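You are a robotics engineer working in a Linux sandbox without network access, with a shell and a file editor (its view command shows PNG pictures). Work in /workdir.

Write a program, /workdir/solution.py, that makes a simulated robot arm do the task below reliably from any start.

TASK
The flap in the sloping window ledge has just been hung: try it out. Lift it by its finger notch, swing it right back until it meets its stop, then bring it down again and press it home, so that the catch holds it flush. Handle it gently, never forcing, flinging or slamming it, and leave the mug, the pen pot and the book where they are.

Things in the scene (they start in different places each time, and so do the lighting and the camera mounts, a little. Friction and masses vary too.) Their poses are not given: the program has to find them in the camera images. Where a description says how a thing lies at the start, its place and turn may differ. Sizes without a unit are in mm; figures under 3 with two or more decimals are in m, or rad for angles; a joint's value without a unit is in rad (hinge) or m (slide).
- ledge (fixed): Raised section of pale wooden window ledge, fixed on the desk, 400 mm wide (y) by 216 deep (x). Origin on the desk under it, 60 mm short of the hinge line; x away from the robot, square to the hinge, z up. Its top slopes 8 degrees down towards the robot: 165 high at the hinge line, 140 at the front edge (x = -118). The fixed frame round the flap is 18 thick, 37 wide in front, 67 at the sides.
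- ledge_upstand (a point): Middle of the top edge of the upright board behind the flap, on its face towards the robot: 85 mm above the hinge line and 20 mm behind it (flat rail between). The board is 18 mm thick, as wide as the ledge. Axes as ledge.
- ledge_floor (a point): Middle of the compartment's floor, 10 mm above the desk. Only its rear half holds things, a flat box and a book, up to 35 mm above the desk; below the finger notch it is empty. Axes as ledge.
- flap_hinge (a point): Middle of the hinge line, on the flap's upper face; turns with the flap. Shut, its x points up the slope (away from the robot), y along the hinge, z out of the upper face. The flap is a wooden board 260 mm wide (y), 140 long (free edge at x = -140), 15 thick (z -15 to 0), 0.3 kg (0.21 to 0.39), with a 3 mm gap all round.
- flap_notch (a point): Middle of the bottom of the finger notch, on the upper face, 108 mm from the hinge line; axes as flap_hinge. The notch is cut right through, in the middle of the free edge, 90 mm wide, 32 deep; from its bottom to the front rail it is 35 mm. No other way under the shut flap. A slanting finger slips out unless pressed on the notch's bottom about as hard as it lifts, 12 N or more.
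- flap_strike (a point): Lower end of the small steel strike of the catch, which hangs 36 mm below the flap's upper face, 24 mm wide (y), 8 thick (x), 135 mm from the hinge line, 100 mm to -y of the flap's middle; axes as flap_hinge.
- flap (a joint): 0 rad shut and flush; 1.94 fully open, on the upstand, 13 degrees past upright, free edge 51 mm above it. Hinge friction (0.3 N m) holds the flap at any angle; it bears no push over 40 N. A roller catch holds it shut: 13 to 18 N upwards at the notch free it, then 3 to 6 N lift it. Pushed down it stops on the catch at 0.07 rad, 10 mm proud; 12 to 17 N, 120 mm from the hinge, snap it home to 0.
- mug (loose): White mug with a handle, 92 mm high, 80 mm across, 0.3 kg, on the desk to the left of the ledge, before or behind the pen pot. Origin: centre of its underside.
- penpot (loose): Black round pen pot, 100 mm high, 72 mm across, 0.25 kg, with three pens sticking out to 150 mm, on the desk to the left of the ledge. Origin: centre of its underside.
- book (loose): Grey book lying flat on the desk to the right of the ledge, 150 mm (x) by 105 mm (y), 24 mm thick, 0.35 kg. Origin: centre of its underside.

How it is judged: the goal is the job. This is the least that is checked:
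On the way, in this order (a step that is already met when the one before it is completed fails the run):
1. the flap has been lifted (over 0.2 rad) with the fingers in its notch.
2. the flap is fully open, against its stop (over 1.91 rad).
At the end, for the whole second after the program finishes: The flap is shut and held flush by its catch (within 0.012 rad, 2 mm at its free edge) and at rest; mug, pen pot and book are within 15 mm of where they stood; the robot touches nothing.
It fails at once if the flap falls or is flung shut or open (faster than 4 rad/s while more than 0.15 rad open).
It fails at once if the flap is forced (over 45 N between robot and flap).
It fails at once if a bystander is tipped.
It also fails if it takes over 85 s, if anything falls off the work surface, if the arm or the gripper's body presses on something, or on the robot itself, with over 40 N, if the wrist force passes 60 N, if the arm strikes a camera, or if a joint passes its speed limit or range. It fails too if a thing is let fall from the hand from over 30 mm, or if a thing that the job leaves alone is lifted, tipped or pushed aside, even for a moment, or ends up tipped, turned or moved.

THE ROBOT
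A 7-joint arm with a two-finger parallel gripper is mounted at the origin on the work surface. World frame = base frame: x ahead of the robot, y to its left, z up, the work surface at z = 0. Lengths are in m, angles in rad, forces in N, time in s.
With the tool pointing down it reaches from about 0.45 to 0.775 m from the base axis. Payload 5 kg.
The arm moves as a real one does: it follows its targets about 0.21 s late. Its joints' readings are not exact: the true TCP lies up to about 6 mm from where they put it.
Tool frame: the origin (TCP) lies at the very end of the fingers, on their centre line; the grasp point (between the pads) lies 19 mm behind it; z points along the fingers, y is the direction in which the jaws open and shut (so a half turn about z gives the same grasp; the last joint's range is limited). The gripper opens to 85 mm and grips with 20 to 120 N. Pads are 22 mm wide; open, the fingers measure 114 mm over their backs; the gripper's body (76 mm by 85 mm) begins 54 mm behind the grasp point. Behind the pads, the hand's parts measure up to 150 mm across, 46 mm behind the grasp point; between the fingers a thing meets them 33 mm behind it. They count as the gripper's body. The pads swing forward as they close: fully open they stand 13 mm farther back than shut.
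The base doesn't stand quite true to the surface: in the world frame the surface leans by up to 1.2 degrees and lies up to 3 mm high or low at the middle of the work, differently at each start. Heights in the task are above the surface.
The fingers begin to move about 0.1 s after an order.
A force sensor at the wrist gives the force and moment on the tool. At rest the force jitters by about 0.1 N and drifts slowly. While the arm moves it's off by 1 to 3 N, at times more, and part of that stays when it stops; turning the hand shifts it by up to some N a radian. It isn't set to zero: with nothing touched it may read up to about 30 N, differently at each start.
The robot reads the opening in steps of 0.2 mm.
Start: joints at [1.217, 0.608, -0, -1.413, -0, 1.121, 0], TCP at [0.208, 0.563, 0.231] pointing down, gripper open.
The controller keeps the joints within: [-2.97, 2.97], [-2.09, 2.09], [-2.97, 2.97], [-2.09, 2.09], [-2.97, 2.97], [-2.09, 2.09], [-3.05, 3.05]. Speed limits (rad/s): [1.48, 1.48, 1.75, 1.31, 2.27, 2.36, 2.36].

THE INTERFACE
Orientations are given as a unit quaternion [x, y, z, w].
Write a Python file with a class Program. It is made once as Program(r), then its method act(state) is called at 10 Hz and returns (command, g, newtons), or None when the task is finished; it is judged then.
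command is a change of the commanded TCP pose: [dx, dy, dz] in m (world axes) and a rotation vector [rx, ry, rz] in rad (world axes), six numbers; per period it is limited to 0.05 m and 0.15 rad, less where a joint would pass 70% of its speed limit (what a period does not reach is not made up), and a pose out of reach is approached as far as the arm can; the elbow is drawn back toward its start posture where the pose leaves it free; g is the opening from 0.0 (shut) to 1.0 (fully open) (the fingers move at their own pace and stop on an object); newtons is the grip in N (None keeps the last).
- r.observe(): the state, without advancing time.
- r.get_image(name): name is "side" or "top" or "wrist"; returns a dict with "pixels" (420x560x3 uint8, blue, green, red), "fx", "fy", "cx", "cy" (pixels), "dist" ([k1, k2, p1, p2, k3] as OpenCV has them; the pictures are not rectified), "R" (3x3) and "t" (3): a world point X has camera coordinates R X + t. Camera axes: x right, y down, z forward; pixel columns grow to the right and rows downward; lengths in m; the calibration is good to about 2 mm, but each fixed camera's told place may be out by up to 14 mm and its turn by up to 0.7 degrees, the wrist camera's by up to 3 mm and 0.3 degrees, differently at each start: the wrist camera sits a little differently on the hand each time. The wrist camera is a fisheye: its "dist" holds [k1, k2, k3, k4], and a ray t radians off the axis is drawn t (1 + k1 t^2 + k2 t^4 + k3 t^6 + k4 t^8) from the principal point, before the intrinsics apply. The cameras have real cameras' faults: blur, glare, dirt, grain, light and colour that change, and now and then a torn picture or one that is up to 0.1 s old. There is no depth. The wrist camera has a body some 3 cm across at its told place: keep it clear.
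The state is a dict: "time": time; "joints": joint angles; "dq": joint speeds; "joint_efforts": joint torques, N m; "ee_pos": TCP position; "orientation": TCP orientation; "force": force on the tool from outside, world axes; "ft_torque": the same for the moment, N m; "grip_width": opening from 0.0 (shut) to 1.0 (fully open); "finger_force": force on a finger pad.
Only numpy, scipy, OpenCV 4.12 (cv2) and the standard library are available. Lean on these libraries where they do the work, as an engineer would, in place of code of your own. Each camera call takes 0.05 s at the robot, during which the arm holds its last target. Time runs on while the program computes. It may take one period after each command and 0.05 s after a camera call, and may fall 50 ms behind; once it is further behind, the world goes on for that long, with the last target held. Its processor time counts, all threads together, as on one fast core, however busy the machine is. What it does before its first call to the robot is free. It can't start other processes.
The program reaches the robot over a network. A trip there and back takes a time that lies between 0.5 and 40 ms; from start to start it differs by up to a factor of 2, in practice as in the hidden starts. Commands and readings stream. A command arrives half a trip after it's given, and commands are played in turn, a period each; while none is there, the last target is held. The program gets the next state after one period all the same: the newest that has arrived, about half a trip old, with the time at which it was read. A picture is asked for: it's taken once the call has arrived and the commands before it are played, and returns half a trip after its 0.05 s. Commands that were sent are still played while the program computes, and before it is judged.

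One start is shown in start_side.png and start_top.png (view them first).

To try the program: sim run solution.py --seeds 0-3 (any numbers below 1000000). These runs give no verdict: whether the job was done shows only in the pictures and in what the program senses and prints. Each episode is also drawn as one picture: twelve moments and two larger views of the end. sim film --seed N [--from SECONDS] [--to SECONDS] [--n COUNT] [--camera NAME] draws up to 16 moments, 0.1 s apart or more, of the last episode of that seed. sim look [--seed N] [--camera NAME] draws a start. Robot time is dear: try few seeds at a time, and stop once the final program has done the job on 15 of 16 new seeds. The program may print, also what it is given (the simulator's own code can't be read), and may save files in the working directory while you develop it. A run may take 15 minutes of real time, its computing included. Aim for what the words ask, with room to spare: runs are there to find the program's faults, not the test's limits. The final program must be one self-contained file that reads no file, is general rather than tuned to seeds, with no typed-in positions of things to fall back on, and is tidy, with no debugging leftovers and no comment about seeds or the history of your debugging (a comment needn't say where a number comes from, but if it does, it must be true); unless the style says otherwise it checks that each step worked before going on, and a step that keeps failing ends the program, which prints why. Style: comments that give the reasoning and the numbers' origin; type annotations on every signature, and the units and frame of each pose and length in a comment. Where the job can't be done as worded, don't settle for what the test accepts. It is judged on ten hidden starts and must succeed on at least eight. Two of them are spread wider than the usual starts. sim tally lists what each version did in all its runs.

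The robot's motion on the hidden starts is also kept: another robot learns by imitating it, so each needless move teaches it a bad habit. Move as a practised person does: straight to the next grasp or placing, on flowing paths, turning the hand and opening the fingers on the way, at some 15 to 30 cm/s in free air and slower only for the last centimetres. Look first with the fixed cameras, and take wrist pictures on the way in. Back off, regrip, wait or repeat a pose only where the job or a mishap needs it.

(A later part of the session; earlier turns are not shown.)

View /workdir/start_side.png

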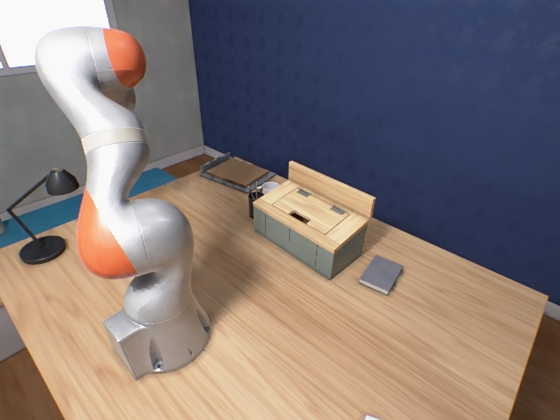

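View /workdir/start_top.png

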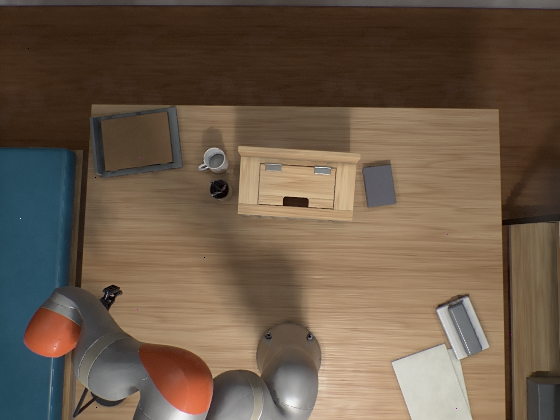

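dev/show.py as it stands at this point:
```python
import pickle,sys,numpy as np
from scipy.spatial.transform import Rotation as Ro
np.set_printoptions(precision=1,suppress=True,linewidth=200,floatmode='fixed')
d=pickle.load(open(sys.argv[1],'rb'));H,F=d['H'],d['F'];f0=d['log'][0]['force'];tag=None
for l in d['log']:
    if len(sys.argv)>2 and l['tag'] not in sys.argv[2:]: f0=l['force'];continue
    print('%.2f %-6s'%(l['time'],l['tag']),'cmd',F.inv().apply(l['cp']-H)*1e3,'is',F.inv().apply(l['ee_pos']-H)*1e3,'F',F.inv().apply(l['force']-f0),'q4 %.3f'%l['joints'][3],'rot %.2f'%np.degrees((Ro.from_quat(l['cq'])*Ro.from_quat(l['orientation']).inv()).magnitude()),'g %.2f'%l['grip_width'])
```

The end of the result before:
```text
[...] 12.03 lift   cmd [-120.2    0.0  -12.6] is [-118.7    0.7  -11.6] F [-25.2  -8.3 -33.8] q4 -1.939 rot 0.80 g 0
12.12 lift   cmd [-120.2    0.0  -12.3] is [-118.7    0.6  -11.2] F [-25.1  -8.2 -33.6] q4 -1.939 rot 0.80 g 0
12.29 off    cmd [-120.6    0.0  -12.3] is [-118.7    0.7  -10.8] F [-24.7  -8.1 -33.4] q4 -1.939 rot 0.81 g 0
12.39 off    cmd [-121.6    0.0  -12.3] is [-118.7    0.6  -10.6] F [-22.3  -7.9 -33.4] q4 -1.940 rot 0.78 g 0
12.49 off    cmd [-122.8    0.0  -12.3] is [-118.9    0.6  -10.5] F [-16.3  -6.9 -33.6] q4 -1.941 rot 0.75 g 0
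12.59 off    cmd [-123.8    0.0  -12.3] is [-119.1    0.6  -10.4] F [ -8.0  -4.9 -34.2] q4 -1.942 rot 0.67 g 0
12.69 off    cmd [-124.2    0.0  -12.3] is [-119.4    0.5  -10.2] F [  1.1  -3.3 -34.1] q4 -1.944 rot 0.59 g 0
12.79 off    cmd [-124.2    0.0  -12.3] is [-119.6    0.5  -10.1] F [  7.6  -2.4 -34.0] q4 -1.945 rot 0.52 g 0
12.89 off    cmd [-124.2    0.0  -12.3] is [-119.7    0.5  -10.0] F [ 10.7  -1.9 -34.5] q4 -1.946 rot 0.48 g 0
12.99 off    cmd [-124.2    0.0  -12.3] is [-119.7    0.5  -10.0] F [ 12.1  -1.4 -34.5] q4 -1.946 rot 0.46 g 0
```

```bash
cd /workdir; python3 dev/show.py data/e2_bc5f84.pkl | sed -n '34,66p;112,125p' | cut -c1-120; sim film --seed 3 --from 4.4 --to 5.4 --n 4 --camera wrist
```

View /workdir/pics/film_20_3.png

```text
3.36 fly    cmd [-127.7   -9.5   44.2] is [-120.9    3.4   57.7] F [-0.3 -3.0 -0.9] q4 -1.919 rot 1.04 g 0.00
3.46 fly    cmd [-127.7   -9.5   44.2] is [-121.3   -3.4   52.4] F [-0.4 -2.0 -0.7] q4 -1.911 rot 0.56 g 0.00
3.56 fly    cmd [-127.7   -9.5   44.2] is [-121.5   -6.8   49.3] F [-0.3 -1.5 -0.2] q4 -1.908 rot 0.36 g 0.00
3.66 fly    cmd [-127.7   -9.5   44.2] is [-121.7   -8.3   47.9] F [-0.2 -1.5 -0.2] q4 -1.906 rot 0.29 g 0.00
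3.83 fly    cmd [-127.6   -9.4   42.7] is [-121.7   -9.1   47.1] F [-0.2 -1.3 -0.3] q4 -1.905 rot 0.30 g 0.00
3.92 fly    cmd [-127.4   -8.8   38.7] is [-121.7   -9.2   46.5] F [ 0.2 -1.0  0.3] q4 -1.906 rot 0.37 g 0.00
4.03 fly    cmd [-127.1   -8.0   32.6] is [-121.5   -9.0   44.5] F [ 0.1 -1.5  0.3] q4 -1.907 rot 0.47 g 0.00
4.12 fly    cmd [-126.6   -7.1   24.9] is [-121.3   -8.5   40.7] F [ 0.0 -1.5  0.5] q4 -1.910 rot 0.57 g 0.00
4.22 fly    cmd [-126.1   -6.0   16.3] is [-120.9   -7.8   35.0] F [ 0.5 -1.4  0.2] q4 -1.914 rot 0.64 g 0.00
4.33 fly    cmd [-125.6   -4.8    7.1] is [-120.5   -6.9   27.9] F [-0.1 -1.7 -0.4] q4 -1.918 rot 0.70 g 0.00
4.42 fly    cmd [-125.1   -3.6   -2.1] is [-120.1   -5.8   19.7] F [-0.0 -1.1  0.3] q4 -1.923 rot 0.73 g 0.00
4.53 fly    cmd [-124.6   -2.5  -10.8] is [-119.5   -4.7   11.0] F [-0.0 -1.1  0.2] q4 -1.928 rot 0.72 g 0.00
4.62 fly    cmd [-124.2   -1.5  -18.4] is [-119.0   -3.6    2.1] F [-0.4 -0.7  0.1] q4 -1.932 rot 0.69 g 0.00
4.72 fly    cmd [-123.8   -0.7  -24.5] is [-118.4   -2.7   -6.1] F [-8.2  0.2 63.8] q4 -1.936 rot 0.62 g -0.00
4.83 fly    cmd [-123.6   -0.2  -28.5] is [-119.3   -2.0  -13.6] F [-24.6  -3.4  24.6] q4 -1.940 rot 0.65 g 0.00
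4.92 fly    cmd [-123.5    0.0  -30.0] is [-119.3   -1.0  -19.5] F [-29.2  -3.3  28.8] q4 -1.942 rot 0.58 g 0.00
5.03 fly    cmd [-123.5    0.0  -30.0] is [-119.2   -0.4  -23.5] F [-29.8  -3.6  28.5] q4 -1.944 rot 0.50 g 0.00
5.12 fly    cmd [-123.5    0.0  -30.0] is [-119.2   -0.2  -25.6] F [-30.6  -3.5  29.4] q4 -1.944 rot 0.46 g 0.00
5.22 fly    cmd [-123.5    0.0  -30.0] is [-119.2   -0.0  -26.5] F [-31.4  -3.5  29.5] q4 -1.945 rot 0.44 g 0.00
5.33 fly    cmd [-123.5    0.0  -30.0] is [-119.2    0.0  -26.9] F [-31.4  -3.3  29.9] q4 -1.945 rot 0.43 g 0.00
5.42 press  cmd [-123.3    0.0  -30.0] is [-119.2   -0.0  -27.0] F [-32.0  -2.9  32.5] q4 -1.945 rot 0.43 g 0.00
5.53 press  cmd [-123.1    0.0  -30.0] is [-119.1    0.0  -27.0] F [-33.2  -3.0  34.6] q4 -1.945 rot 0.43 g 0.00
5.62 press  cmd [-122.9    0.0  -30.0] is [-119.1    0.0  -27.1] F [-35.3  -3.0  36.2] q4 -1.944 rot 0.45 g 0.00
5.72 press  cmd [-122.8    0.0  -30.0] is [-119.0    0.0  -27.1] F [-37.2  -3.3  38.2] q4 -1.944 rot 0.46 g 0.00
5.83 press  cmd [-122.7    0.0  -30.0] is [-119.0    0.1  -27.1] F [-38.9  -2.7  39.4] q4 -1.944 rot 0.48 g 0.00
5.92 press  cmd [-122.7    0.0  -30.0] is [-119.0    0.1  -27.1] F [-40.4  -3.0  40.3] q4 -1.944 rot 0.49 g 0.00
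6.03 press  cmd [-122.7    0.0  -30.0] is [-118.9    0.1  -27.1] F [-41.1  -3.0  41.4] q4 -1.943 rot 0.49 g 0.00
6.12 press  cmd [-122.7    0.0  -30.0] is [-118.9    0.1  -27.1] F [-41.4  -2.8  41.5] q4 -1.943 rot 0.50 g 0.00
6.22 press  cmd [-122.7    0.0  -30.0] is [-119.0    0.1  -27.1] F [-41.5  -2.7  41.6] q4 -1.943 rot 0.50 g 0.00
6.33 slip   cmd [-122.7    0.0  -29.7] is [-118.9    0.1  -27.1] F [-41.4  -2.7  41.4] q4 -1.943 rot 0.50 g 0.00
6.42 slip   cmd [-122.7    0.0  -29.4] is [-119.0    0.1  -27.0] F [-40.4  -3.4  36.2] q4 -1.943 rot 0.50 g 0.00
6.53 slip   cmd [-122.7    0.0  -29.1] is [-119.0    0.1  -26.9] F [-38.7  -4.5  28.1] q4 -1.943 rot 0.51 g 0.00
6.62 slip   cmd [-122.7    0.0  -28.8] is [-119.0    0.1  -26.8] F [-36.7  -5.7  19.3] q4 -1.943 rot 0.51 g 0.00
11.22 lift   cmd [-120.3    0.0  -15.0] is [-118.8    0.6  -14.0] F [-56.5 -12.0  -4.8] q4 -1.940 rot 0.80 g 0.00
11.32 lift   cmd [-120.3    0.0  -14.7] is [-118.8    0.6  -13.6] F [-56.6 -12.1  -5.0] q4 -1.940 rot 0.80 g 0.00
11.43 lift   cmd [-120.3    0.0  -14.4] is [-118.8    0.6  -13.4] F [-56.6 -11.9  -4.7] q4 -1.940 rot 0.80 g 0.00
11.53 lift   cmd [-120.3    0.0  -14.1] is [-118.8    0.6  -13.1] F [-56.5 -11.9  -4.7] q4 -1.940 rot 0.80 g 0.00
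11.62 lift   cmd [-120.3    0.0  -13.8] is [-118.8    0.7  -12.8] F [-56.6 -11.7  -4.6] q4 -1.940 rot 0.81 g 0.00
11.72 lift   cmd [-120.3    0.0  -13.5] is [-118.7    0.7  -12.4] F [-56.5 -11.8  -4.1] q4 -1.940 rot 0.80 g 0.00
11.82 lift   cmd [-120.3    0.0  -13.2] is [-118.8    0.6  -12.2] F [-56.5 -11.7  -4.3] q4 -1.940 rot 0.81 g 0.00
11.93 lift   cmd [-120.3    0.0  -12.9] is [-118.7    0.6  -11.8] F [-56.4 -11.6  -4.1] q4 -1.939 rot 0.80 g 0.00
12.03 lift   cmd [-120.2    0.0  -12.6] is [-118.7    0.7  -11.6] F [-56.5 -11.7  -3.9] q4 -1.939 rot 0.80 g 0.00
12.12 lift   cmd [-120.2    0.0  -12.3] is [-118.7    0.6  -11.2] F [-56.5 -11.5  -3.7] q4 -1.939 rot 0.80 g 0.00
12.29 off    cmd [-120.6    0.0  -12.3] is [-118.7    0.7  -10.8] F [-56.1 -11.4  -3.5] q4 -1.939 rot 0.81 g 0.00
12.39 off    cmd [-121.6    0.0  -12.3] is [-118.7    0.6  -10.6] F [-53.7 -11.2  -3.5] q4 -1.940 rot 0.78 g 0.00
12.49 off    cmd [-122.8    0.0  -12.3] is [-118.9    0.6  -10.5] F [-47.7 -10.2  -3.8] q4 -1.941 rot 0.75 g 0.00
12.59 off    cmd [-123.8    0.0  -12.3] is [-119.1    0.6  -10.4] F [-39.4  -8.2  -4.3] q4 -1.942 rot 0.67 g 0.00
picture: /workdir/pics/part_0_3.png
```

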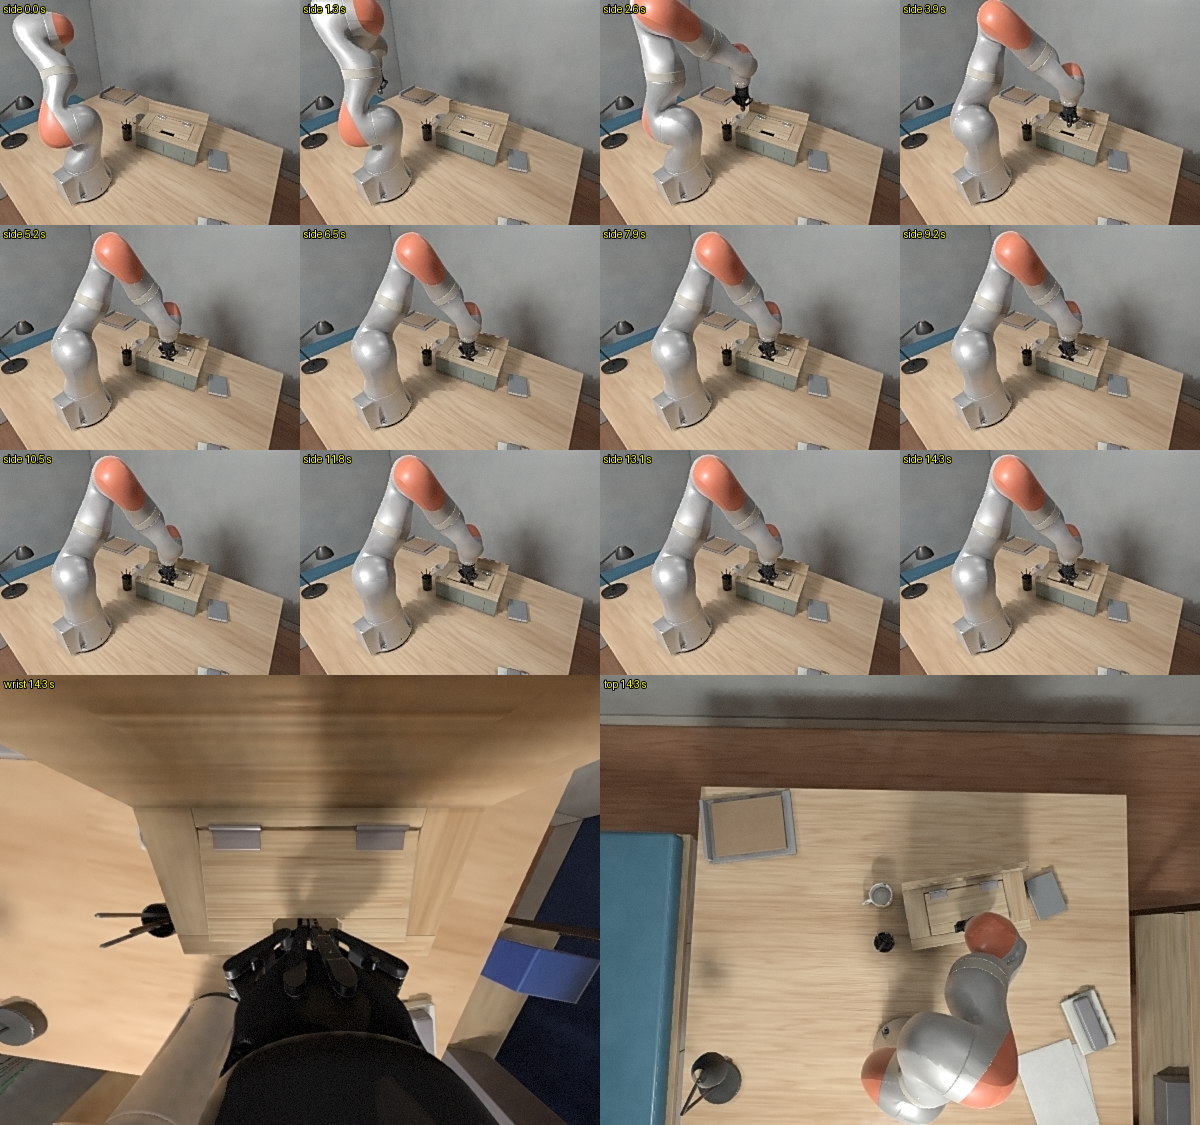

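```bash
cd /workdir; python3 dev/show.py data/e2_bc5f84.pkl | sed -n '1,34p' | cut -c1-125
cat > dev/lag.py <<'E'
import pickle,numpy as np,glob
np.set_printoptions(precision=3,suppress=True)
for f in sorted(glob.glob('data/e1*')):
    L=pickle.load(open(f,'rb'))['log'][1:25]
    c=np.array([l['cp'] for l in L]);p=np.array([l['ee_pos'] for l in L]);print([round(l['time'],3) for l in L[:4]])
    c=np.vstack([np.tile(pickle.load(open(f,'rb'))['log'][0]['cp'],(8,1)),c]);dc=np.diff(c,axis=0)
    A=[];b=[]
    for i in range(len(L)):
        A.append(np.stack([dc[i+7-k] for k in range(6)],1));b.append(c[i+8]-p[i])
    A=np.vstack(A);b=np.concatenate(b);x=np.linalg.lstsq(A,b,rcond=None)[0];print(x,abs(A@x-b).max()*1e3)
E
python3 dev/lag.py
```

```text
0.00        cmd [-207.8  793.6  100.6] is [-207.8  793.6  100.6] F [0.0 0.0 0.0] q4 -1.413 rot 0.00 g 1.00
0.16 fly    cmd [-207.1  791.4  103.6] is [-207.8  793.5  100.7] F [-0.1  0.5 -0.1] q4 -1.413 rot 0.16 g 1.00
0.26 fly    cmd [-205.6  785.1  108.2] is [-207.6  792.7  101.6] F [-0.3  0.8 -0.4] q4 -1.415 rot 0.58 g 0.88
0.36 fly    cmd [-203.5  774.9  113.5] is [-206.8  789.7  104.3] F [-0.3  0.5 -1.1] q4 -1.421 rot 1.13 g 0.72
0.46 fly    cmd [-201.0  761.1  119.2] is [-205.4  783.6  108.3] F [-0.8  0.0 -0.5] q4 -1.435 rot 1.70 g 0.54
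0.56 fly    cmd [-198.1  743.9  125.2] is [-203.3  773.9  113.3] F [-0.3  0.7  0.3] q4 -1.458 rot 2.27 g 0.36
0.66 fly    cmd [-194.8  723.7  131.2] is [-200.8  760.8  118.8] F [-0.1  1.1 -0.2] q4 -1.490 rot 2.80 g 0.18
0.76 fly    cmd [-191.2  700.6  137.1] is [-197.8  744.3  124.6] F [-0.7  0.6 -0.5] q4 -1.528 rot 3.30 g 0.01
0.86 fly    cmd [-187.4  675.0  142.8] is [-194.3  724.7  130.6] F [ 0.4  1.7 -0.8] q4 -1.573 rot 3.75 g 0.00
0.96 fly    cmd [-183.3  647.1  148.1] is [-190.6  702.2  136.5] F [-0.1  0.7 -0.5] q4 -1.622 rot 4.17 g 0.00
1.06 fly    cmd [-179.2  617.2  152.9] is [-186.6  677.1  142.2] F [ 0.0  0.9 -1.5] q4 -1.674 rot 4.53 g 0.00
1.16 fly    cmd [-174.9  585.5  157.0] is [-182.3  649.7  147.5] F [ 0.5  0.8 -0.8] q4 -1.727 rot 4.85 g 0.00
1.26 fly    cmd [-170.7  552.4  160.2] is [-177.9  620.2  152.3] F [-0.3 -0.8 -0.3] q4 -1.780 rot 5.13 g 0.00
1.36 fly    cmd [-166.5  518.1  162.4] is [-173.5  588.8  156.4] F [-0.3 -1.1  1.1] q4 -1.833 rot 5.36 g 0.00
1.46 fly    cmd [-162.3  482.8  163.6] is [-169.0  556.0  159.6] F [ 1.3 -0.6 -0.2] q4 -1.883 rot 5.55 g 0.00
1.56 fly    cmd [-158.3  446.8  163.5] is [-164.5  521.9  161.8] F [-0.7 -1.3 -0.6] q4 -1.930 rot 5.70 g 0.00
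1.66 fly    cmd [-154.5  410.5  162.2] is [-160.2  486.9  163.0] F [-0.3  0.4  0.6] q4 -1.974 rot 5.80 g 0.00
1.76 fly    cmd [-150.8  374.0  159.7] is [-156.1  451.2  162.9] F [ 0.5 -1.3  1.1] q4 -2.012 rot 5.86 g 0.00
1.86 fly    cmd [-147.4  337.6  155.8] is [-152.2  415.1  161.6] F [-0.1 -2.0  0.3] q4 -2.044 rot 5.88 g 0.00
1.96 fly    cmd [-144.3  301.6  150.8] is [-148.0  379.1  159.3] F [ 0.6 -2.5 -0.4] q4 -2.069 rot 5.86 g 0.00
2.06 fly    cmd [-141.4  266.4  144.7] is [-143.1  343.4  156.3] F [-1.1 -0.2  0.7] q4 -2.083 rot 5.81 g 0.00
2.16 fly    cmd [-138.7  232.0  137.7] is [-138.2  308.1  152.2] F [-1.6 -1.0 -3.1] q4 -2.089 rot 5.73 g 0.00
2.26 fly    cmd [-136.4  198.8  129.8] is [-133.3  273.2  147.3] F [ 1.9 -1.3 -0.4] q4 -2.089 rot 5.58 g 0.00
2.36 fly    cmd [-134.3  167.2  121.3] is [-131.0  239.2  140.2] F [ 0.4 -0.6 -0.8] q4 -2.088 rot 5.41 g 0.00
2.46 fly    cmd [-132.5  137.2  112.3] is [-128.7  206.4  132.7] F [-0.4 -1.3  1.4] q4 -2.081 rot 5.18 g 0.00
2.56 fly    cmd [-130.9  109.3  103.1] is [-126.7  174.8  124.6] F [-0.4 -1.1  0.4] q4 -2.069 rot 4.89 g 0.00
2.66 fly    cmd [-129.7   83.6   93.8] is [-125.0  144.8  116.0] F [ 0.8 -1.6 -1.9] q4 -2.053 rot 4.55 g 0.00
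2.76 fly    cmd [-128.6   60.5   84.6] is [-123.5  116.7  107.1] F [ 0.7 -1.5  0.3] q4 -2.033 rot 4.17 g 0.00
2.86 fly    cmd [-127.9   40.2   75.7] is [-122.4   90.6   98.2] F [ 0.4 -2.3 -0.2] q4 -2.012 rot 3.75 g 0.00
2.96 fly    cmd [-127.4   23.0   67.4] is [-121.5   67.0   89.3] F [ 0.3 -2.3 -0.8] q4 -1.990 rot 3.29 g 0.00
3.06 fly    cmd [-127.2    9.2   59.7] is [-121.0   46.2   80.5] F [-0.8 -2.5 -0.3] q4 -1.968 rot 2.79 g 0.00
3.16 fly    cmd [-127.2   -1.0   52.9] is [-120.7   28.5   72.2] F [-0.6 -1.6 -0.8] q4 -1.948 rot 2.25 g 0.00
3.26 fly    cmd [-127.4   -7.4   47.5] is [-120.7   14.2   64.5] F [ 0.4 -2.3 -0.5] q4 -1.931 rot 1.67 g 0.00
3.36 fly    cmd [-127.7   -9.5   44.2] is [-120.9    3.4   57.7] F [-0.3 -3.0 -0.9] q4 -1.919 rot 1.04 g 0.00
[0.258, 0.358, 0.458, 0.558]
[0.997 0.604 0.291 0.112 0.037 0.01 ] 1.5685112467684996
[0.267, 0.367, 0.467, 0.567]
[1.007 0.64  0.326 0.095 0.034 0.032] 2.5010805445668876
```

```bash
cd /workdir; cat > solution.py <<'E'
"""Try out the flap in the window ledge: lift it by its notch, swing it to its stop, press it home.

The shut fingers serve as one finger throughout. They go into the notch, press on its bottom so
that friction can pull the flap out of its catch, and push the flap round to the upstand. Then they
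step over its free edge, draw it down and press it home. The arm is stiff and follows late, so the
flap is located to a few millimetres by sight, and every hard contact is closed in on by feel.

Units are m, rad, N and s. Frames:
  world  the robot's base frame.
  shut   the task's flap_hinge frame with the flap shut, fixed to the ledge: origin in the middle
         of the hinge line, x up the slope, y along the hinge, z out of the upper face.
  flap   the same frame turning with the flap, by `angle` about y.
  tool   origin at the finger tips (TCP), z along the fingers, x towards the wrist camera.
The `slant` is the hand's turn about the hinge direction: at 0 the fingers stand square to the shut
flap, and a positive slant points their tips towards the hinge.
"""
from __future__ import annotations

from collections import deque
from collections.abc import Generator, Iterable
from dataclasses import dataclass
from typing import Any

import cv2
import numpy as np
from scipy.interpolate import BSpline
from scipy.ndimage import gaussian_filter1d
from scipy.optimize import least_squares
from scipy.spatial.transform import Rotation, Slerp

Array = np.ndarray
Picture = dict[str, Any]
Order = tuple[Array, float, float]
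Steps = Generator[Order, None, Any]

# The flap, from the task's description (m in the flap frame, rad).
SLOPE = np.radians(8.0)
HINGE_HEIGHT = 0.165  # above the desk
LENGTH = 0.140
HALF_WIDTH = 0.130
THICKNESS = 0.015
GAP = 0.003
NOTCH = 0.108  # hinge line to the notch's bottom
NOTCH_HALF_WIDTH = 0.045
STOP_ANGLE = 1.94
CATCH_ANGLE = 0.07
CATCH_PULL = 18.0  # N at the notch that free the stiffest catch
FREE_PULL = 6.0  # N at the notch that lift the heaviest flap

# The robot.
PERIOD = 0.1
GRIP = 40.0  # N, keeps the fingers firmly together
HALF_PAD = 0.011  # m along tool x
SHOULDER = np.array([0.0, 0.0, 0.36])  # m, world; the arm has a KUKA iiwa 14's dimensions
TOOL_LENGTH = 0.299  # m, wrist centre to TCP, from the start's joints and TCP
MIN_WRIST_REACH = 0.423  # m from the shoulder: the elbow is then 0.03 rad short of its limit
# Share of each of the last orders, newest first, that the arm has yet to carry out (measured).
LAG = np.array([1.0, 0.62, 0.30, 0.11, 0.04])
SIDE_STIFFNESS = 8000.0  # N/m across the fingers (measured; along them it is about 30000)

# How the job is done.
MAX_SLANT = np.radians(10.0)  # still leaves 5 mm either side of the fingers in the notch
HOOK = 0.011  # m by which the finger tips reach past the notch's lower edge
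OVERHANG = 0.017  # m by which they reach past the free edge when closing
CLOSING_Y = 0.085  # m, shut frame: midway between the notch and the flap's side
GATE = 0.040  # m above the flap: no nearer without a sure sight of it
CRUISE_HEIGHT = 0.32  # m, world: 70 mm above the upstand, the tallest thing on the way
FORCE_LIMIT = 39.0  # N; the flap bears 40


class StepFailed(Exception):
    """A step of the job did not work; the message says why."""


@dataclass(frozen=True)
class Pose:
    """A frame's origin (m) and turn in its parent frame."""

    position: Array
    rotation: Rotation

    def to_parent(self, points: Array) -> Array:
        """Points (..., 3), m, from this frame into the parent frame."""
        return np.asarray(points) @ self.rotation.as_matrix().T + self.position

    def from_parent(self, points: Array) -> Array:
        """Points (..., 3), m, from the parent frame into this frame."""
        return (np.asarray(points) - self.position) @ self.rotation.as_matrix()


# ---------------------------------------------------------------------------------------- vision

CELL = 0.003  # m per pixel of the plan views, about the top camera's resolution at the flap
CENTRE = np.array([-LENGTH / 2, 0.0, 0.0])  # m, shut frame: the middle of the patterns
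YAWS = np.radians(np.arange(-70.0, 70.1, 2.5))


def project(picture: Picture, points: Array) -> Array:
    """Pixels (rows, columns, 2) of a grid of world points (rows, columns, 3), m."""
    x, y, z = np.moveaxis(points @ picture["R"].T + picture["t"], -1, 0)
    # Written out because OpenCV's projections also work out Jacobians, too slow for whole grids.
    if len(picture["dist"]) == 4:
        radius = np.maximum(np.hypot(x, y), 1e-9)
        ray = np.arctan2(radius, z)
        scale = ray * np.polyval([*picture["dist"][::-1], 1.0], ray**2) / radius
        u, v = x * scale, y * scale
    else:
        k1, k2, p1, p2, k3 = picture["dist"]
        x, y = x / z, y / z
        r2 = x**2 + y**2
        scale = np.polyval([k3, k2, k1, 1.0], r2)
        u = x * scale + 2 * p1 * x * y + p2 * (r2 + 2 * x**2)
        v = y * scale + 2 * p2 * x * y + p1 * (r2 + 2 * y**2)
    pixels = [u * picture["fx"] + picture["cx"], v * picture["fy"] + picture["cy"]]
    return np.stack(pixels, -1).astype(np.float32)


def brightness(picture: Picture, points: Array) -> Array:
    """Red plus green, in which wood is bright, at a grid of world points (rows, columns, 3), m."""
    grey = picture["pixels"][..., 1:].astype(np.float32).mean(axis=2)
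    return cv2.remap(grey, project(picture, points), None, cv2.INTER_LINEAR,
                     borderMode=cv2.BORDER_REPLICATE)


def grid(xs: Array, ys: Array, z: float) -> Array:
    """Points (len(xs), len(ys), 3), m, on a plane of constant z."""
    return np.stack(np.broadcast_arrays(xs[:, None], ys[None, :], z), -1)


def detail(view: Array) -> Array:
    """A plan view's fine contrast, freed of uneven light and soft shadows."""
    even = view / (cv2.GaussianBlur(view, (0, 0), 12) + 5.0)
    return even - cv2.GaussianBlur(even, (0, 0), 5)


def flap_pattern(yaw: float) -> Array:
    """The shut flap's look from above, 111 cells square about CENTRE, turned by yaw (rad)."""
    fine = (np.arange(333) - 166) * CELL / 3
    x, y, _ = np.moveaxis(Rotation.from_euler("z", -yaw).apply(
        grid(fine, fine, 0.0).reshape(-1, 3)).reshape(333, 333, 3), -1, 0)
    depth, y = -x - CENTRE[0], np.abs(y)  # m from the hinge line and from the middle
    look = np.full(x.shape, 200.0, np.float32)
    look[(depth > 0) & (depth < LENGTH + GAP) & (y < HALF_WIDTH + GAP)] = 40.0
    look[(depth > 0) & (depth < LENGTH) & (y < HALF_WIDTH)] = 200.0
    look[(depth > NOTCH) & (depth < LENGTH + GAP) & (y < NOTCH_HALF_WIDTH)] = 40.0
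    # The two grey hinge plates, measured in the pictures.
    look[(depth > 0) & (depth < 0.024) & (y > 0.057) & (y < 0.114)] = 150.0
    look = cv2.resize(look, (111, 111), interpolation=cv2.INTER_AREA)
    return detail(cv2.GaussianBlur(look, (0, 0), 0.8))


def best_match(view: Array, pattern: Array) -> tuple[float, int, int]:
    """The pattern's best correlation with the view, and the row and column of its middle there."""
    _, score, _, (column, row) = cv2.minMaxLoc(
        cv2.matchTemplate(view, pattern, cv2.TM_CCOEFF_NORMED))
    return score, row + pattern.shape[0] // 2, column + pattern.shape[1] // 2


def find_flap(picture: Picture, patterns: list[Array]) -> tuple[Pose, float]:
    """The shut frame in the world, to some 20 mm, from a fixed camera; and the match's score."""
    xs, ys = np.arange(0.2, 1.0, CELL), np.arange(-0.6, 0.6, CELL)  # m, world: all within reach
    height = HINGE_HEIGHT + CENTRE[0] * np.sin(SLOPE)
    view = detail(brightness(picture, grid(xs, ys, height)))
    (score, row, column), yaw = max(zip((best_match(view, p) for p in patterns), YAWS))
    rotation = Rotation.from_euler("ZY", [yaw, -SLOPE])
    return Pose(np.array([xs[row], ys[column], height]) - rotation.apply(CENTRE), rotation), score


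def outline_marks() -> tuple[Array, Array, Array]:
    """Points on the flap's outline (m, shut frame), their normals, and which are on the notch."""
    rows = []
    for side in (-1.0, 1.0):
        rows += [(-x, side * (HALF_WIDTH + GAP / 2), 0, side, 0)
                 for x in np.linspace(0.018, 0.130, 8)]
        rows += [(-LENGTH - GAP / 2, side * y, 1, 0, 0) for y in np.linspace(0.058, 0.122, 5)]
        rows += [(GAP / 2, side * y, 1, 0, 0) for y in (0.008, 0.024, 0.040)]
        rows += [(-NOTCH, side * y, 1, 0, 1) for y in (0.006, 0.018, 0.030)]
    table = np.array(rows)
    flat = ((0, 0), (0, 1))
    return np.pad(table[:, :2], flat), np.pad(table[:, 2:4], flat), table[:, 4] > 0


MARKS, NORMALS, ON_NOTCH = outline_marks()


def trace_outline(picture: Picture, shut: Pose, reach: float) -> Array:
    """World points (m) where the outline shows, sought within reach (m) across each mark."""
    pitch, rim = 0.00025, 24  # m between samples; samples kept beyond reach for the filters
    count = round(reach / pitch) + rim
    across = np.arange(-count, count + 1) * pitch
    # Averaging 12 mm along the outline evens out the grain of the wood and of the picture.
    along = np.linspace(-0.006, 0.006, 7)[:, None] * np.cross(NORMALS, [0, 0, 1])[:, None]
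    points = (MARKS[:, None] + across[:, None] * NORMALS[:, None])[:, :, None] + along[:, None]
    samples = brightness(picture, shut.to_parent(points.reshape(len(MARKS), -1, 3)))
    profiles = samples.reshape(points.shape[:3]).mean(axis=2)
    # The gaps are dark lines; the notch's bottom is a step from dark to bright.
    response = np.where(ON_NOTCH[:, None], gaussian_filter1d(profiles, 4, order=1),
                        gaussian_filter1d(profiles, 6, order=2))
    found = across[rim + response[:, rim:-rim].argmax(axis=1)]
    return shut.to_parent(MARKS + found[:, None] * NORMALS)


def refine_flap(picture: Picture, guess: Pose, pattern: Array) -> Pose | None:
    """The shut frame in the world from a wrist picture; None if it shows no shut flap clearly."""
    # Slide the pattern 36 mm each way to get within the line search's reach.
    xs, ys = np.arange(-42, 43) * CELL, np.arange(-62, 63) * CELL
    view = detail(brightness(picture, guess.to_parent(grid(xs, ys, 0.0) + CENTRE)))
    _, row, column = best_match(view, pattern[25:-25, 5:-5])
    origin = guess.to_parent([xs[row], ys[column], 0.0])
    camera = -picture["R"].T @ picture["t"]
    noise, lean = 0.0004, 0.015  # m of scatter in a traced point; rad by which the desk may lean

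    def moved(change: Array) -> Pose:
        """The shut frame shifted (m, world) and turned (rad, about its own axes)."""
        return Pose(origin + change[:3], guess.rotation * Rotation.from_rotvec(change[3:]))

    def misfit(change: Array, seen: Array) -> Array:
        """By how many times the noise the rays to seen (m, world) miss the outline."""
        shut = moved(change)
        eye = shut.from_parent(camera)
        rays = shut.from_parent(seen) - eye
        hits = eye - rays * eye[2] / rays[:, 2:]
        return np.r_[((hits - MARKS) * NORMALS).sum(axis=1) / noise, change[3:5] / lean]

    change = np.zeros(6)
    for reach in (0.008, 0.005, 0.003):
        fit = least_squares(misfit, change, args=(trace_outline(picture, moved(change), reach),),
                            loss="soft_l1", x_scale=[0.001] * 3 + [0.01] * 3, max_nfev=10)
        change = fit.x
    good = np.abs(fit.fun[:len(MARKS)]) * noise < 0.001
    return moved(change) if good.mean() > 0.75 and good[ON_NOTCH].mean() >= 0.5 else None


def consensus(sights: list[Pose]) -> Pose | None:
    """The mean of the two latest sights of the shut frame that put the notch within 2 mm."""
    notches = [sight.to_parent([-NOTCH, 0.0, 0.0]) for sight in sights]
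    for late in reversed(range(len(sights))):
        for early in reversed(range(late)):
            if np.linalg.norm(notches[late] - notches[early]) < 0.002:
                a, b = sights[early], sights[late]
                return Pose((a.position + b.position) / 2,
                            Rotation.concatenate([a.rotation, b.rotation]).mean())
    return None


# -------------------------------------------------------------------------------------- geometry

def swung(angle: float, x: float, y: float, z: float) -> Array:
    """A point (m) or direction of the flap frame in the shut frame, the flap open by angle."""
    return Rotation.from_euler("y", angle).apply([x, y, z])


def hand_turn(slant: float) -> Rotation:
    """The tool's turn in the shut frame: pads' sides to the hinge, camera over the flap."""
    return Rotation.from_euler("xy", [np.pi, -slant])


def lifting_tcp(angle: float, slant: float) -> Array:
    """The TCP (m, shut frame) at which the fingers bear on the flap from below, at angle."""
    turn, tilt = hand_turn(slant), angle + slant
    if tilt > np.pi / 2:  # the tips' front corner is on the underside
        return swung(angle, HOOK - NOTCH, 0.0, -THICKNESS) - turn.apply([HALF_PAD, 0.0, 0.0])
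    # The pads' sides lie on the notch's lower edge, or on its upper edge while they lean over it.
    lean = THICKNESS * max(0.0, -np.sin(tilt))
    return swung(angle, -NOTCH, 0.0, -THICKNESS) + turn.apply([-HALF_PAD - lean, 0.0, HOOK])


def closing_tcp(angle: float, slant: float, y: float) -> Array:
    """The TCP (m, shut frame) at which the fingers bear on the flap from above, at angle and y."""
    turn, tilt = hand_turn(slant), angle + slant
    if tilt > np.pi / 2:  # the pads' sides lie on the free edge
        return swung(angle, -LENGTH, y, 0.0) + turn.apply([HALF_PAD, 0.0, OVERHANG])
    # The tips' rear corner is on the upper face, or their front corner if that is the lower one.
    rise = 2 * HALF_PAD * max(0.0, -np.sin(tilt))
    return swung(angle, OVERHANG - LENGTH, y, rise) + turn.apply([HALF_PAD, 0.0, 0.0])


def reachable_slant(shut: Pose, tcp: Array) -> float:
    """The most slant, up to MAX_SLANT, that the folded elbow allows at tcp (m, shut frame)."""
    slants = np.linspace(MAX_SLANT, -0.4, 30)
    fingers = np.stack([np.sin(slants), np.zeros_like(slants), -np.cos(slants)], -1)
    reach = np.linalg.norm(shut.to_parent(tcp - TOOL_LENGTH * fingers) - SHOULDER, axis=1)
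    return float(np.interp(MIN_WRIST_REACH, reach, slants))


def entry_slant(shut: Pose) -> float:
    """The slant for freeing the catch.

    The notch's lower edge moves 8 degrees backwards as it rises, which undoes as much slant.
    So where little slant can be had, fingers leaning 3 degrees the other way hold better:
    they bear on the upper edge, which rises straight.
    """
    slant = reachable_slant(shut, lifting_tcp(0.0, 0.0))
    return slant if slant > np.radians(5.0) else min(slant, np.radians(-3.0))


def needed_press(angle: float, slant: float, friction: float) -> float:
    """The force (N) towards the hinge that keeps the fingers from slipping out of the notch."""
    pull = np.interp(angle, [0.3 * CATCH_ANGLE, 1.2 * CATCH_ANGLE], [CATCH_PULL, FREE_PULL])
    wedge = angle + slant
    if wedge > 0:
        wedge -= np.arctan(THICKNESS / NOTCH)
    press = pull / np.tan(min(wedge + np.arctan(friction), 1.5))
    # At least what the moving force sensor can tell; at most 36 N together with CATCH_PULL.
    return float(np.clip(press, 5.0, 31.0))


def plan_path(start: Pose, velocity: Array, corners: Iterable[Array], end_turn: Rotation,
              top_speed: float, end_speed: float) -> list[Pose]:
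    """World poses, one a period, on a smooth curve that cuts the corners and ends at the last.

    The corners (m, world) are a B-spline's control points, so the curve never swings wide of
    them. It carries on from the present velocity (m/s, world). Speeds are in m/s.
    """
    speed = float(np.linalg.norm(velocity))
    points = [start.position, *corners]
    if speed > 0.02:
        lead = min(0.15 * speed, 0.4 * np.linalg.norm(points[1] - points[0]))
        points.insert(1, start.position + velocity / speed * lead)
    degree = min(3, len(points) - 1)
    knots = np.r_[[0.0] * degree, np.linspace(0, 1, len(points) - degree + 1), [1.0] * degree]
    curve = BSpline(knots, np.array(points), degree)(np.linspace(0, 1, 120))
    lengths = np.r_[0.0, np.cumsum(np.linalg.norm(np.diff(curve, axis=0), axis=1))]
    speed_up, brake = 0.6, 0.3  # m/s^2
    stations = [0.0]
    while stations[-1] < lengths[-1]:
        left = lengths[-1] - stations[-1]
        braking = np.sqrt(end_speed**2 + 2 * brake * left) - brake * PERIOD / 2
        speed = max(min(speed + speed_up * PERIOD, top_speed, braking), end_speed, 0.01)
        stations.append(stations[-1] + speed * PERIOD)
    shares = np.array(stations[1:] or [1.0]) / max(stations[-1], 1e-9)
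    shares = np.minimum(shares, 1.0)
    turns = Slerp([0, 1], Rotation.concatenate([start.rotation, end_turn]))(shares)
    positions = np.stack([np.interp(shares * lengths[-1], lengths, axis) for axis in curve.T], -1)
    return [Pose(position, turn) for position, turn in zip(positions, turns)]


# --------------------------------------------------------------------------------------- the job

class Program:
    """Runs the job as a generator that gives one order a period."""

    def __init__(self, r: Any) -> None:
        self.robot = r
        self.patterns = [flap_pattern(yaw) for yaw in YAWS]
        self.steps = self.run()
        self.state: dict[str, Any] = {}
        self.target: Pose  # the commanded TCP pose, world
        self.shut: Pose  # the shut frame, world
        self.velocity = np.zeros(3)  # m/s, world, as last commanded
        self.force_zero = np.zeros(3)  # N, world: the reading with nothing touched
        self.offset = np.zeros(3)  # m, shut frame: what pressing has added to the lifting path
        self.presses = deque([0.0] * len(LAG), len(LAG))  # m: its latest additions, newest first

    def act(self, state: dict[str, Any]) -> Order | None:
        self.state = state
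        return next(self.steps, None)

    def run(self) -> Steps:
        self.target = Pose(np.array(self.state["ee_pos"]),
                           Rotation.from_quat(self.state["orientation"]))
        self.zero_force()
        try:
            self.locate()
            yield from self.approach()
            yield from self.open_flap()
            yield from self.close_flap()
        except StepFailed as reason:
            print(f"Stopped: {reason}.")

    # Sensing and moving.

    def tcp(self) -> Array:
        """Where the TCP is now (m, shut frame)."""
        return self.shut.from_parent(self.state["ee_pos"])

    def force(self) -> Array:
        """The force on the tool from outside (N, shut frame)."""
        return self.shut.rotation.inv().apply(self.state["force"] - self.force_zero)

    def zero_force(self) -> None:
        self.force_zero = np.array(self.state["force"])

    def pose(self, tcp: Array, slant: float) -> Pose:
        """The world pose of the tool at tcp (m, shut frame) and slant."""
        return Pose(self.shut.to_parent(tcp), self.shut.rotation * hand_turn(slant))

    def order(self, pose: Pose) -> Order:
        """The order that moves the target to pose (world), with the fingers shut."""
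        shift = pose.position - self.target.position
        turn = (pose.rotation * self.target.rotation.inv()).as_rotvec()
        self.target, self.velocity = pose, shift / PERIOD
        return np.r_[shift, turn], 0.0, GRIP

    def move(self, pose: Pose, limit: float = FORCE_LIMIT) -> Steps:
        """One period towards pose (world); gives way and fails on a force over limit (N)."""
        force = self.state["force"] - self.force_zero
        size = np.linalg.norm(force)
        if size > limit:
            away = self.state["ee_pos"] + 0.004 * force / size
            yield self.order(Pose(away, self.target.rotation))
            raise StepFailed(f"the hand met {size:.0f} N where it should not have")
        yield self.order(pose)

    def path(self, corners: Iterable[Array], slant: float, top_speed: float,
             end_speed: float = 0.0) -> list[Pose]:
        """World poses from the target past the corners (m, shut frame), ending at slant."""
        return plan_path(self.target, self.velocity, self.shut.to_parent(np.array(corners)),
                         self.shut.rotation * hand_turn(slant), top_speed, end_speed)

    def glide(self, corners: Iterable[Array], slant: float, top_speed: float,
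              end_speed: float = 0.0, limit: float = 20.0) -> Steps:
        """Moves along a path past the corners (m, shut frame) that should be free."""
        for pose in self.path(corners, slant, top_speed, end_speed):
            yield from self.move(pose, limit)

    # Finding the flap.

    def locate(self) -> None:
        """Finds the flap from above. It scores 0.6 or more, anything else under 0.35."""
        for _ in range(5):
            self.shut, score = find_flap(self.robot.get_image("top"), self.patterns)
            if score > 0.45:
                return
        raise StepFailed("the top camera shows no shut flap")

    def gate(self, height: float = GATE) -> Array:
        """The point (m, shut frame) at height (m) over the middle of the notch."""
        return np.array([-(NOTCH + LENGTH + GAP) / 2, 0.0, height])

    def look(self, sights: list[Pose]) -> None:
        """Takes a wrist picture and adds what it shows of the shut frame (world) to sights."""
        sight = refine_flap(self.robot.get_image("wrist"), self.shut, self.patterns[len(YAWS) // 2])
        if sight is not None:
            sights.append(sight)
            self.shut = consensus(sights) or sight

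    def make_sure(self, sights: list[Pose]) -> Steps:
        """Waits at the gate until two sights agree: a single picture may be torn or stale."""
        for _ in range(8):
            if consensus(sights) is not None:
                return
            yield from self.glide([self.gate()], entry_slant(self.shut), 0.1)
            self.look(sights)
        raise StepFailed("the wrist camera shows no shut flap")

    def approach(self) -> Steps:
        """Swings round the base to the gate, refining the flap's pose on the way down."""
        # A straight line would pass too near the base for the elbow.
        start, end = self.target.position, self.shut.to_parent(self.gate(0.15))
        radii = np.hypot(*start[:2]), np.hypot(*end[:2])
        bearings = np.arctan2(start[1], start[0]), np.arctan2(end[1], end[0])
        corners = []
        for share in (0.15, 0.45, 0.75):
            radius, bearing = np.interp(share, [0, 1], radii), np.interp(share, [0, 1], bearings)
            corners.append(self.shut.from_parent(
                [radius * np.cos(bearing), radius * np.sin(bearing), CRUISE_HEIGHT]))
        corners += [self.gate(0.15), self.gate()]
        sights: list[Pose] = []
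        for distance in (0.10, 0.05, 0.001):  # m short of the gate, where pictures are taken
            for pose in self.path(corners, entry_slant(self.shut), 0.28, 0.07):
                yield from self.move(pose, 20.0)
                if np.linalg.norm(self.shut.from_parent(pose.position) - self.gate()) < distance:
                    break
            self.look(sights)
            corners = [self.gate(GATE + distance / 4), self.gate()]
        yield from self.make_sure(sights)

    # Opening.

    def press(self, wanted: float, inward: Array) -> float:
        """Adjusts the offset to press with wanted (N) along inward (unit vector, shut frame).

        What the arm has yet to carry out counts as pressed already, so its lag causes no
        overshoot. Returns the present press (N).
        """
        now = -self.force() @ inward
        coming = SIDE_STIFFNESS * (LAG @ self.presses)
        step = float(np.clip(0.6 * (wanted - now - coming) / SIDE_STIFFNESS, -0.0015, 0.0015))
        self.presses.appendleft(step)
        self.offset = self.offset + step * inward
        return now

    def enter_notch(self, slant: float, friction: float) -> Steps:
        """Dips the fingers into the middle of the notch and presses them on its bottom."""
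        self.zero_force()
        self.offset = np.array([-0.005, 0.0, 0.0])
        self.presses.extend([0.0] * len(LAG))
        seat = lifting_tcp(0.0, slant)
        yield from self.glide([self.gate(0.02), self.gate(0.0), seat + self.offset], slant, 0.08)
        for _ in range(2):  # the fingers must be all the way down before they touch
            yield from self.move(self.target, 20.0)
        wanted = needed_press(0.0, slant, friction)
        while self.press(wanted, np.array([1.0, 0.0, 0.0])) < 0.8 * wanted:
            if self.offset[0] > 0.012:
                raise StepFailed("the fingers do not find the notch's bottom")
            yield from self.move(self.pose(seat + self.offset, slant))

    def swing_open(self, first_slant: float, friction: float) -> Steps:
        """Lifts the flap and pushes it on until it stops. Returns False if the fingers slip out."""
        # Rad/s by angle: easing out of the catch, and 8 mm/s where the stop may be met.
        speeds = [0.0, CATCH_ANGLE, 0.35, 0.9, 1.55, 1.80, 1.88], [0.08, 0.2, 0.6, 1.2, 1.2, 0.4, 0.08]
        angle, slant, loose = 0.0, first_slant, 0
        turns = deque([0.0] * len(LAG), len(LAG))
        while angle < STOP_ANGLE + 0.1:
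            actual = angle - LAG @ turns
            if actual > 1.6 and -self.force() @ swung(actual, 0.0, 0.0, 1.0) > 8.0:
                if actual < STOP_ANGLE - 0.07:
                    raise StepFailed(f"the flap sticks at {actual:.2f} rad, short of its stop")
                return True
            turns.appendleft(np.interp(angle, *speeds) * PERIOD)
            angle += turns[0]
            # As the hand rises the elbow allows more slant, and the fingers hook better.
            wish = np.interp(angle, [CATCH_ANGLE, 0.7], [first_slant, MAX_SLANT])
            slant = min(wish, max(slant, reachable_slant(self.shut, lifting_tcp(angle, slant))))
            # Once the fingers lie well under the flap, they need no pressing and cannot jam.
            if actual + slant < 1.1:
                inward = swung(actual, NOTCH, 0.0, THICKNESS) / np.hypot(NOTCH, THICKNESS)
                now = self.press(needed_press(angle, slant, friction), inward)
                loose = loose + 1 if now < 2.5 and actual < 0.45 else 0
                if loose == 3:
                    return False
            yield from self.move(self.pose(lifting_tcp(angle, slant) + self.offset, slant))
        raise StepFailed("the flap was not felt to meet its stop")

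    def open_flap(self) -> Steps:
        """Opens the flap to its stop, pressing harder if the fingers slip."""
        for friction in (0.8, 0.55):  # the pads' friction on the flap that is counted on
            slant = entry_slant(self.shut)
            yield from self.enter_notch(slant, friction)
            if (yield from self.swing_open(slant, friction)):
                return
            yield from self.glide([self.gate()], slant, 0.1)
            yield from self.make_sure([])
        raise StepFailed("the fingers keep slipping out of the notch")

    # Closing.

    def close_flap(self) -> Steps:
        """Steps over the free edge, draws the flap down beside the notch and presses it home."""
        # On the catch's side, unless the elbow has clearly more room on the other.
        room = {y: reachable_slant(self.shut, closing_tcp(0.0, 0.0, y))
                for y in (-CLOSING_Y, CLOSING_Y)}
        y = -CLOSING_Y if room[-CLOSING_Y] > min(0.0, room[CLOSING_Y]) else CLOSING_Y
        slant = room[y]
        yield from self.step_over(slant, y)
        yield from self.swing_down(slant, y)
        yield from self.press_home(slant, y)
        home = closing_tcp(0.0, slant, y)
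        yield from self.glide([home + [0.0, 0.0, 0.05]], slant, 0.15, limit=FORCE_LIMIT)

    def step_over(self, slant: float, y: float) -> Steps:
        """From the flap's underside up through the notch, and down behind it at y (m, shut frame)."""
        # Easing off at once keeps the orders under way from loading the stop any further.
        eased = self.tcp() + swung(STOP_ANGLE, 0.0, 0.0, -0.003)
        yield self.order(Pose(self.shut.to_parent(eased), self.target.rotation))
        top = swung(STOP_ANGLE, -LENGTH, 0.0, -THICKNESS)[2] + 0.028
        behind = closing_tcp(STOP_ANGLE, slant, y)
        corners = [eased + [-0.006, 0.0, 0.015], np.array([eased[0] + 0.005, 0.0, top]),
                   np.array([behind[0] + 0.012, y, top + 0.005]),
                   behind + [0.020, 0.0, 0.004], behind + [0.004, 0.0, 0.0]]
        yield from self.glide(corners, slant, 0.18, 0.06, FORCE_LIMIT)
        self.zero_force()

    def swing_down(self, slant: float, y: float) -> Steps:
        """Draws the flap down to 6 mm short of its catch."""
        end = CATCH_ANGLE + 0.05
        speeds = [end, 0.2, 0.55, 1.6, STOP_ANGLE], [0.12, 0.45, 1.2, 1.2, 0.5]  # rad/s by angle
        angle = STOP_ANGLE
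        while angle > end:
            angle = max(end, angle - np.interp(angle, *speeds) * PERIOD)
            yield from self.move(self.pose(closing_tcp(angle, slant, y), slant), 25.0)

    def press_home(self, slant: float, y: float) -> Steps:
        """Presses the flap through its catch and down on to its seat."""
        angle = CATCH_ANGLE + 0.05
        while angle > -0.05:
            angle -= 0.004 if angle > 0.05 else 0.002
            if self.force()[2] > 22:
                break
            yield from self.move(self.pose(closing_tcp(angle, slant, y), slant))
        yield self.order(self.pose(self.tcp() + [0, 0, 0.003], slant))
E
cat > dev/wrap.py <<'E'

import pickle as _pk, hashlib as _hl
_P=Program
class _R:
    def __init__(s,r): s.r=r;s.pics=[];s.h=None
    def get_image(s,n):
        im=s.r.get_image(n);s.pics.append((n,im))
        if s.h is None: s.h=_hl.md5(im['t'].tobytes()).hexdigest()[:6]
        return im
class Program(_P):
    def __init__(s,r): super().__init__(_R(r));s.log=[];s.sh=[]
    def look(s,sights):
        n=len(sights);g=s.shut;super().look(sights)
        s.sh.append(((g.position,g.rotation.as_quat()),(sights[-1].position,sights[-1].rotation.as_quat()) if len(sights)>n else None))
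    def act(s,st):
        o=super().act(st)
        g=s.steps;names=[]
        while g is not None and getattr(g,'gi_frame',None) is not None: names.append(g.gi_code.co_name);g=g.gi_yieldfrom
        names=[n for n in names if n not in('move','glide')]
        s.log.append(dict(st,cp=s.target.position,cq=s.target.rotation.as_quat(),tag=names[-1] if names else 'end',f0=s.force_zero,off=s.offset))
        if o is None or len(s.log)%10==0 or np.linalg.norm(st['force']-s.force_zero)>33:
            _pk.dump(dict(log=s.log,H=s.shut.position,F=s.shut.rotation,sh=s.sh,pics=s.robot.pics if o is None else []),open(f'/workdir/data/r_{s.robot.h}.pkl','wb'))
        if o is None: print(s.robot.h)
        return o
E
cat > dev/show.py <<'E'
import pickle,sys,numpy as np
from scipy.spatial.transform import Rotation as Ro
d=pickle.load(open(sys.argv[1],'rb'));H,F=d['H'],d['F']
v=lambda a:' '.join('%6.1f'%x for x in a)
for l in d['log']:
    if len(sys.argv)>2 and l['tag'] not in sys.argv[2:]: continue
    p=F.inv().apply(l['ee_pos']-H)*1e3;f=F.inv().apply(l['force']-l['f0']);Rt=(F.inv()*Ro.from_quat(l['orientation'])).as_matrix();al=np.arctan2(Rt[0,2],-Rt[2,2])
    e=p+11*Rt[:,0]-11*Rt[:,2];th=np.arctan2(e[2],-e[0]);rad=np.array([np.cos(th),0,-np.sin(th)]);tan=np.array([np.sin(th),0,np.cos(th)])
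    print('%5.2f %-6s'%(l['time'],l['tag'][-6:]),'cmd',v(F.inv().apply(l['cp']-H)*1e3),'|is',v(p),'|F',v(f),'|th %.2f R %4.1f T %4.1f'%(th+.138,-f@rad,-f@tan),'al %.1f'%np.degrees(al),'off',v(l['off'][::2]*1e3),'q4 %.2f q6 %.2f'%tuple(l['joints'][[3,5]]))
E
cat > dev/go.sh <<'E'
cd /workdir; cat solution.py dev/wrap.py > dev/logged.py; sim run dev/logged.py --seeds $1
E
cat > dev/t_vis.py <<'E'
import sys;sys.path.insert(0,'.')
from solution import *
import pickle,glob,time,os
pats=[flap_pattern(y) for y in YAWS]
for f in sorted(glob.glob('data/start*'),key=os.path.getmtime):
    d=pickle.load(open(f,'rb'));t=time.process_time();p,s=find_flap(d['top'],pats);t=time.process_time()-t;p2,s2=find_flap(d['side'],pats)
    print(f[-10:-4],'%.2f'%s,p.position.round(3),np.degrees(p.rotation.as_euler('ZYX')[0]).round(1),'slant %.1f'%np.degrees(entry_slant(p)),'%.2fs'%t,'side %.2f'%s2,(p2.position-p.position).round(3))
for f in sorted(glob.glob('data/e1*')):
    d=pickle.load(open(f,'rb'))
    for im,st in d['pics']:
        if len(im['dist'])!=4: continue
        t=time.process_time();p=refine_flap(im,Pose(d['H'],d['F']),pats[len(YAWS)//2]);t=time.process_time()-t
        print(p and (d['F'].inv().apply(p.to_parent([-.108,0,0])-d['H'])*1e3).round(1),'%.3f'%t)
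E
python3 dev/t_vis.py
```

```text
6b6f2e 0.66 [0.583 0.201 0.165] 12.5 slant 8.3 0.48s side 0.48 [-0.01  -0.039  0.   ]
ce21c3 0.71 [ 0.641 -0.2    0.165] -42.5 slant 10.0 0.25s side 0.50 [-0.033 -0.015  0.   ]
bc5f84 0.64 [ 0.574 -0.186  0.165] 10.0 slant 10.0 0.19s side 0.53 [-0.019  0.006  0.   ]
791bdf 0.68 [ 0.572 -0.102  0.165] -17.5 slant -3.0 0.18s side 0.58 [-0.009  0.006  0.   ]
460520 0.67 [0.685 0.057 0.165] 10.0 slant 10.0 0.19s side 0.53 [-0.013 -0.006  0.   ]
eb3b8d 0.70 [0.59  0.033 0.165] 2.5 slant -3.0 0.19s side 0.50 [-0.006  0.     0.   ]
c067bb 0.74 [ 0.629 -0.03   0.165] -17.5 slant 10.0 0.19s side 0.42 [0.011 0.012 0.   ]
5cc850 0.71 [ 0.667 -0.051  0.165] -40.0 slant 10.0 0.19s side 0.52 [-0.015  0.009  0.   ]
0f680e 0.66 [0.614 0.033 0.165] -17.5 slant 10.0 0.19s side 0.54 [-0.018 -0.021  0.   ]
b474f2 0.69 [0.635 0.017 0.165] 30.0 slant 10.0 0.19s side 0.58 [-0.047 -0.003  0.   ]
2d9ed9 0.64 [0.617 0.042 0.165] 0.0 slant 8.5 0.18s side 0.51 [-0.006  0.012  0.   ]
836482 0.67 [0.62  0.099 0.165] -17.5 slant 10.0 0.18s side 0.53 [0.018 0.006 0.   ]
7b4580 0.65 [0.634 0.108 0.165] -10.0 slant 10.0 0.18s side 0.52 [-0.024  0.     0.   ]
24f5fc 0.56 [0.68  0.033 0.165] 0.0 slant 10.0 0.18s side 0.58 [-0.036 -0.018  0.   ]
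76ecfd 0.68 [0.6   0.002 0.165] 27.5 slant 10.0 0.18s side 0.59 [-0.019 -0.015  0.   ]
9f57a5 0.58 [0.647 0.195 0.165] 7.5 slant 10.0 0.18s side 0.56 [-0.021 -0.024  0.   ]
[-118.4   -5.6   -3.7] 0.065
[-117.2   -3.8   -2.1] 0.058
[-116.6   -3.4   -1.4] 0.058
[-116.3   -3.7   -1. ] 0.059
[-116.1   -3.8   -0.7] 0.060
[-116.    -4.    -0.6] 0.058
[-116.3   -4.4   -0.7] 0.057
[-116.8   -5.7   -2.5] 0.061
[-103.8   13.4   -6.6] 0.058
[-103.1   12.2   -5.2] 0.059
[-102.7   11.4   -4.2] 0.059
[-102.5   10.6   -3.6] 0.063
[-102.6   10.4   -3.5] 0.061
[-102.7   10.4   -3.5] 0.061
[-103.1   10.3   -3.6] 0.061
[-103.3   10.1   -5.1] 0.057
```

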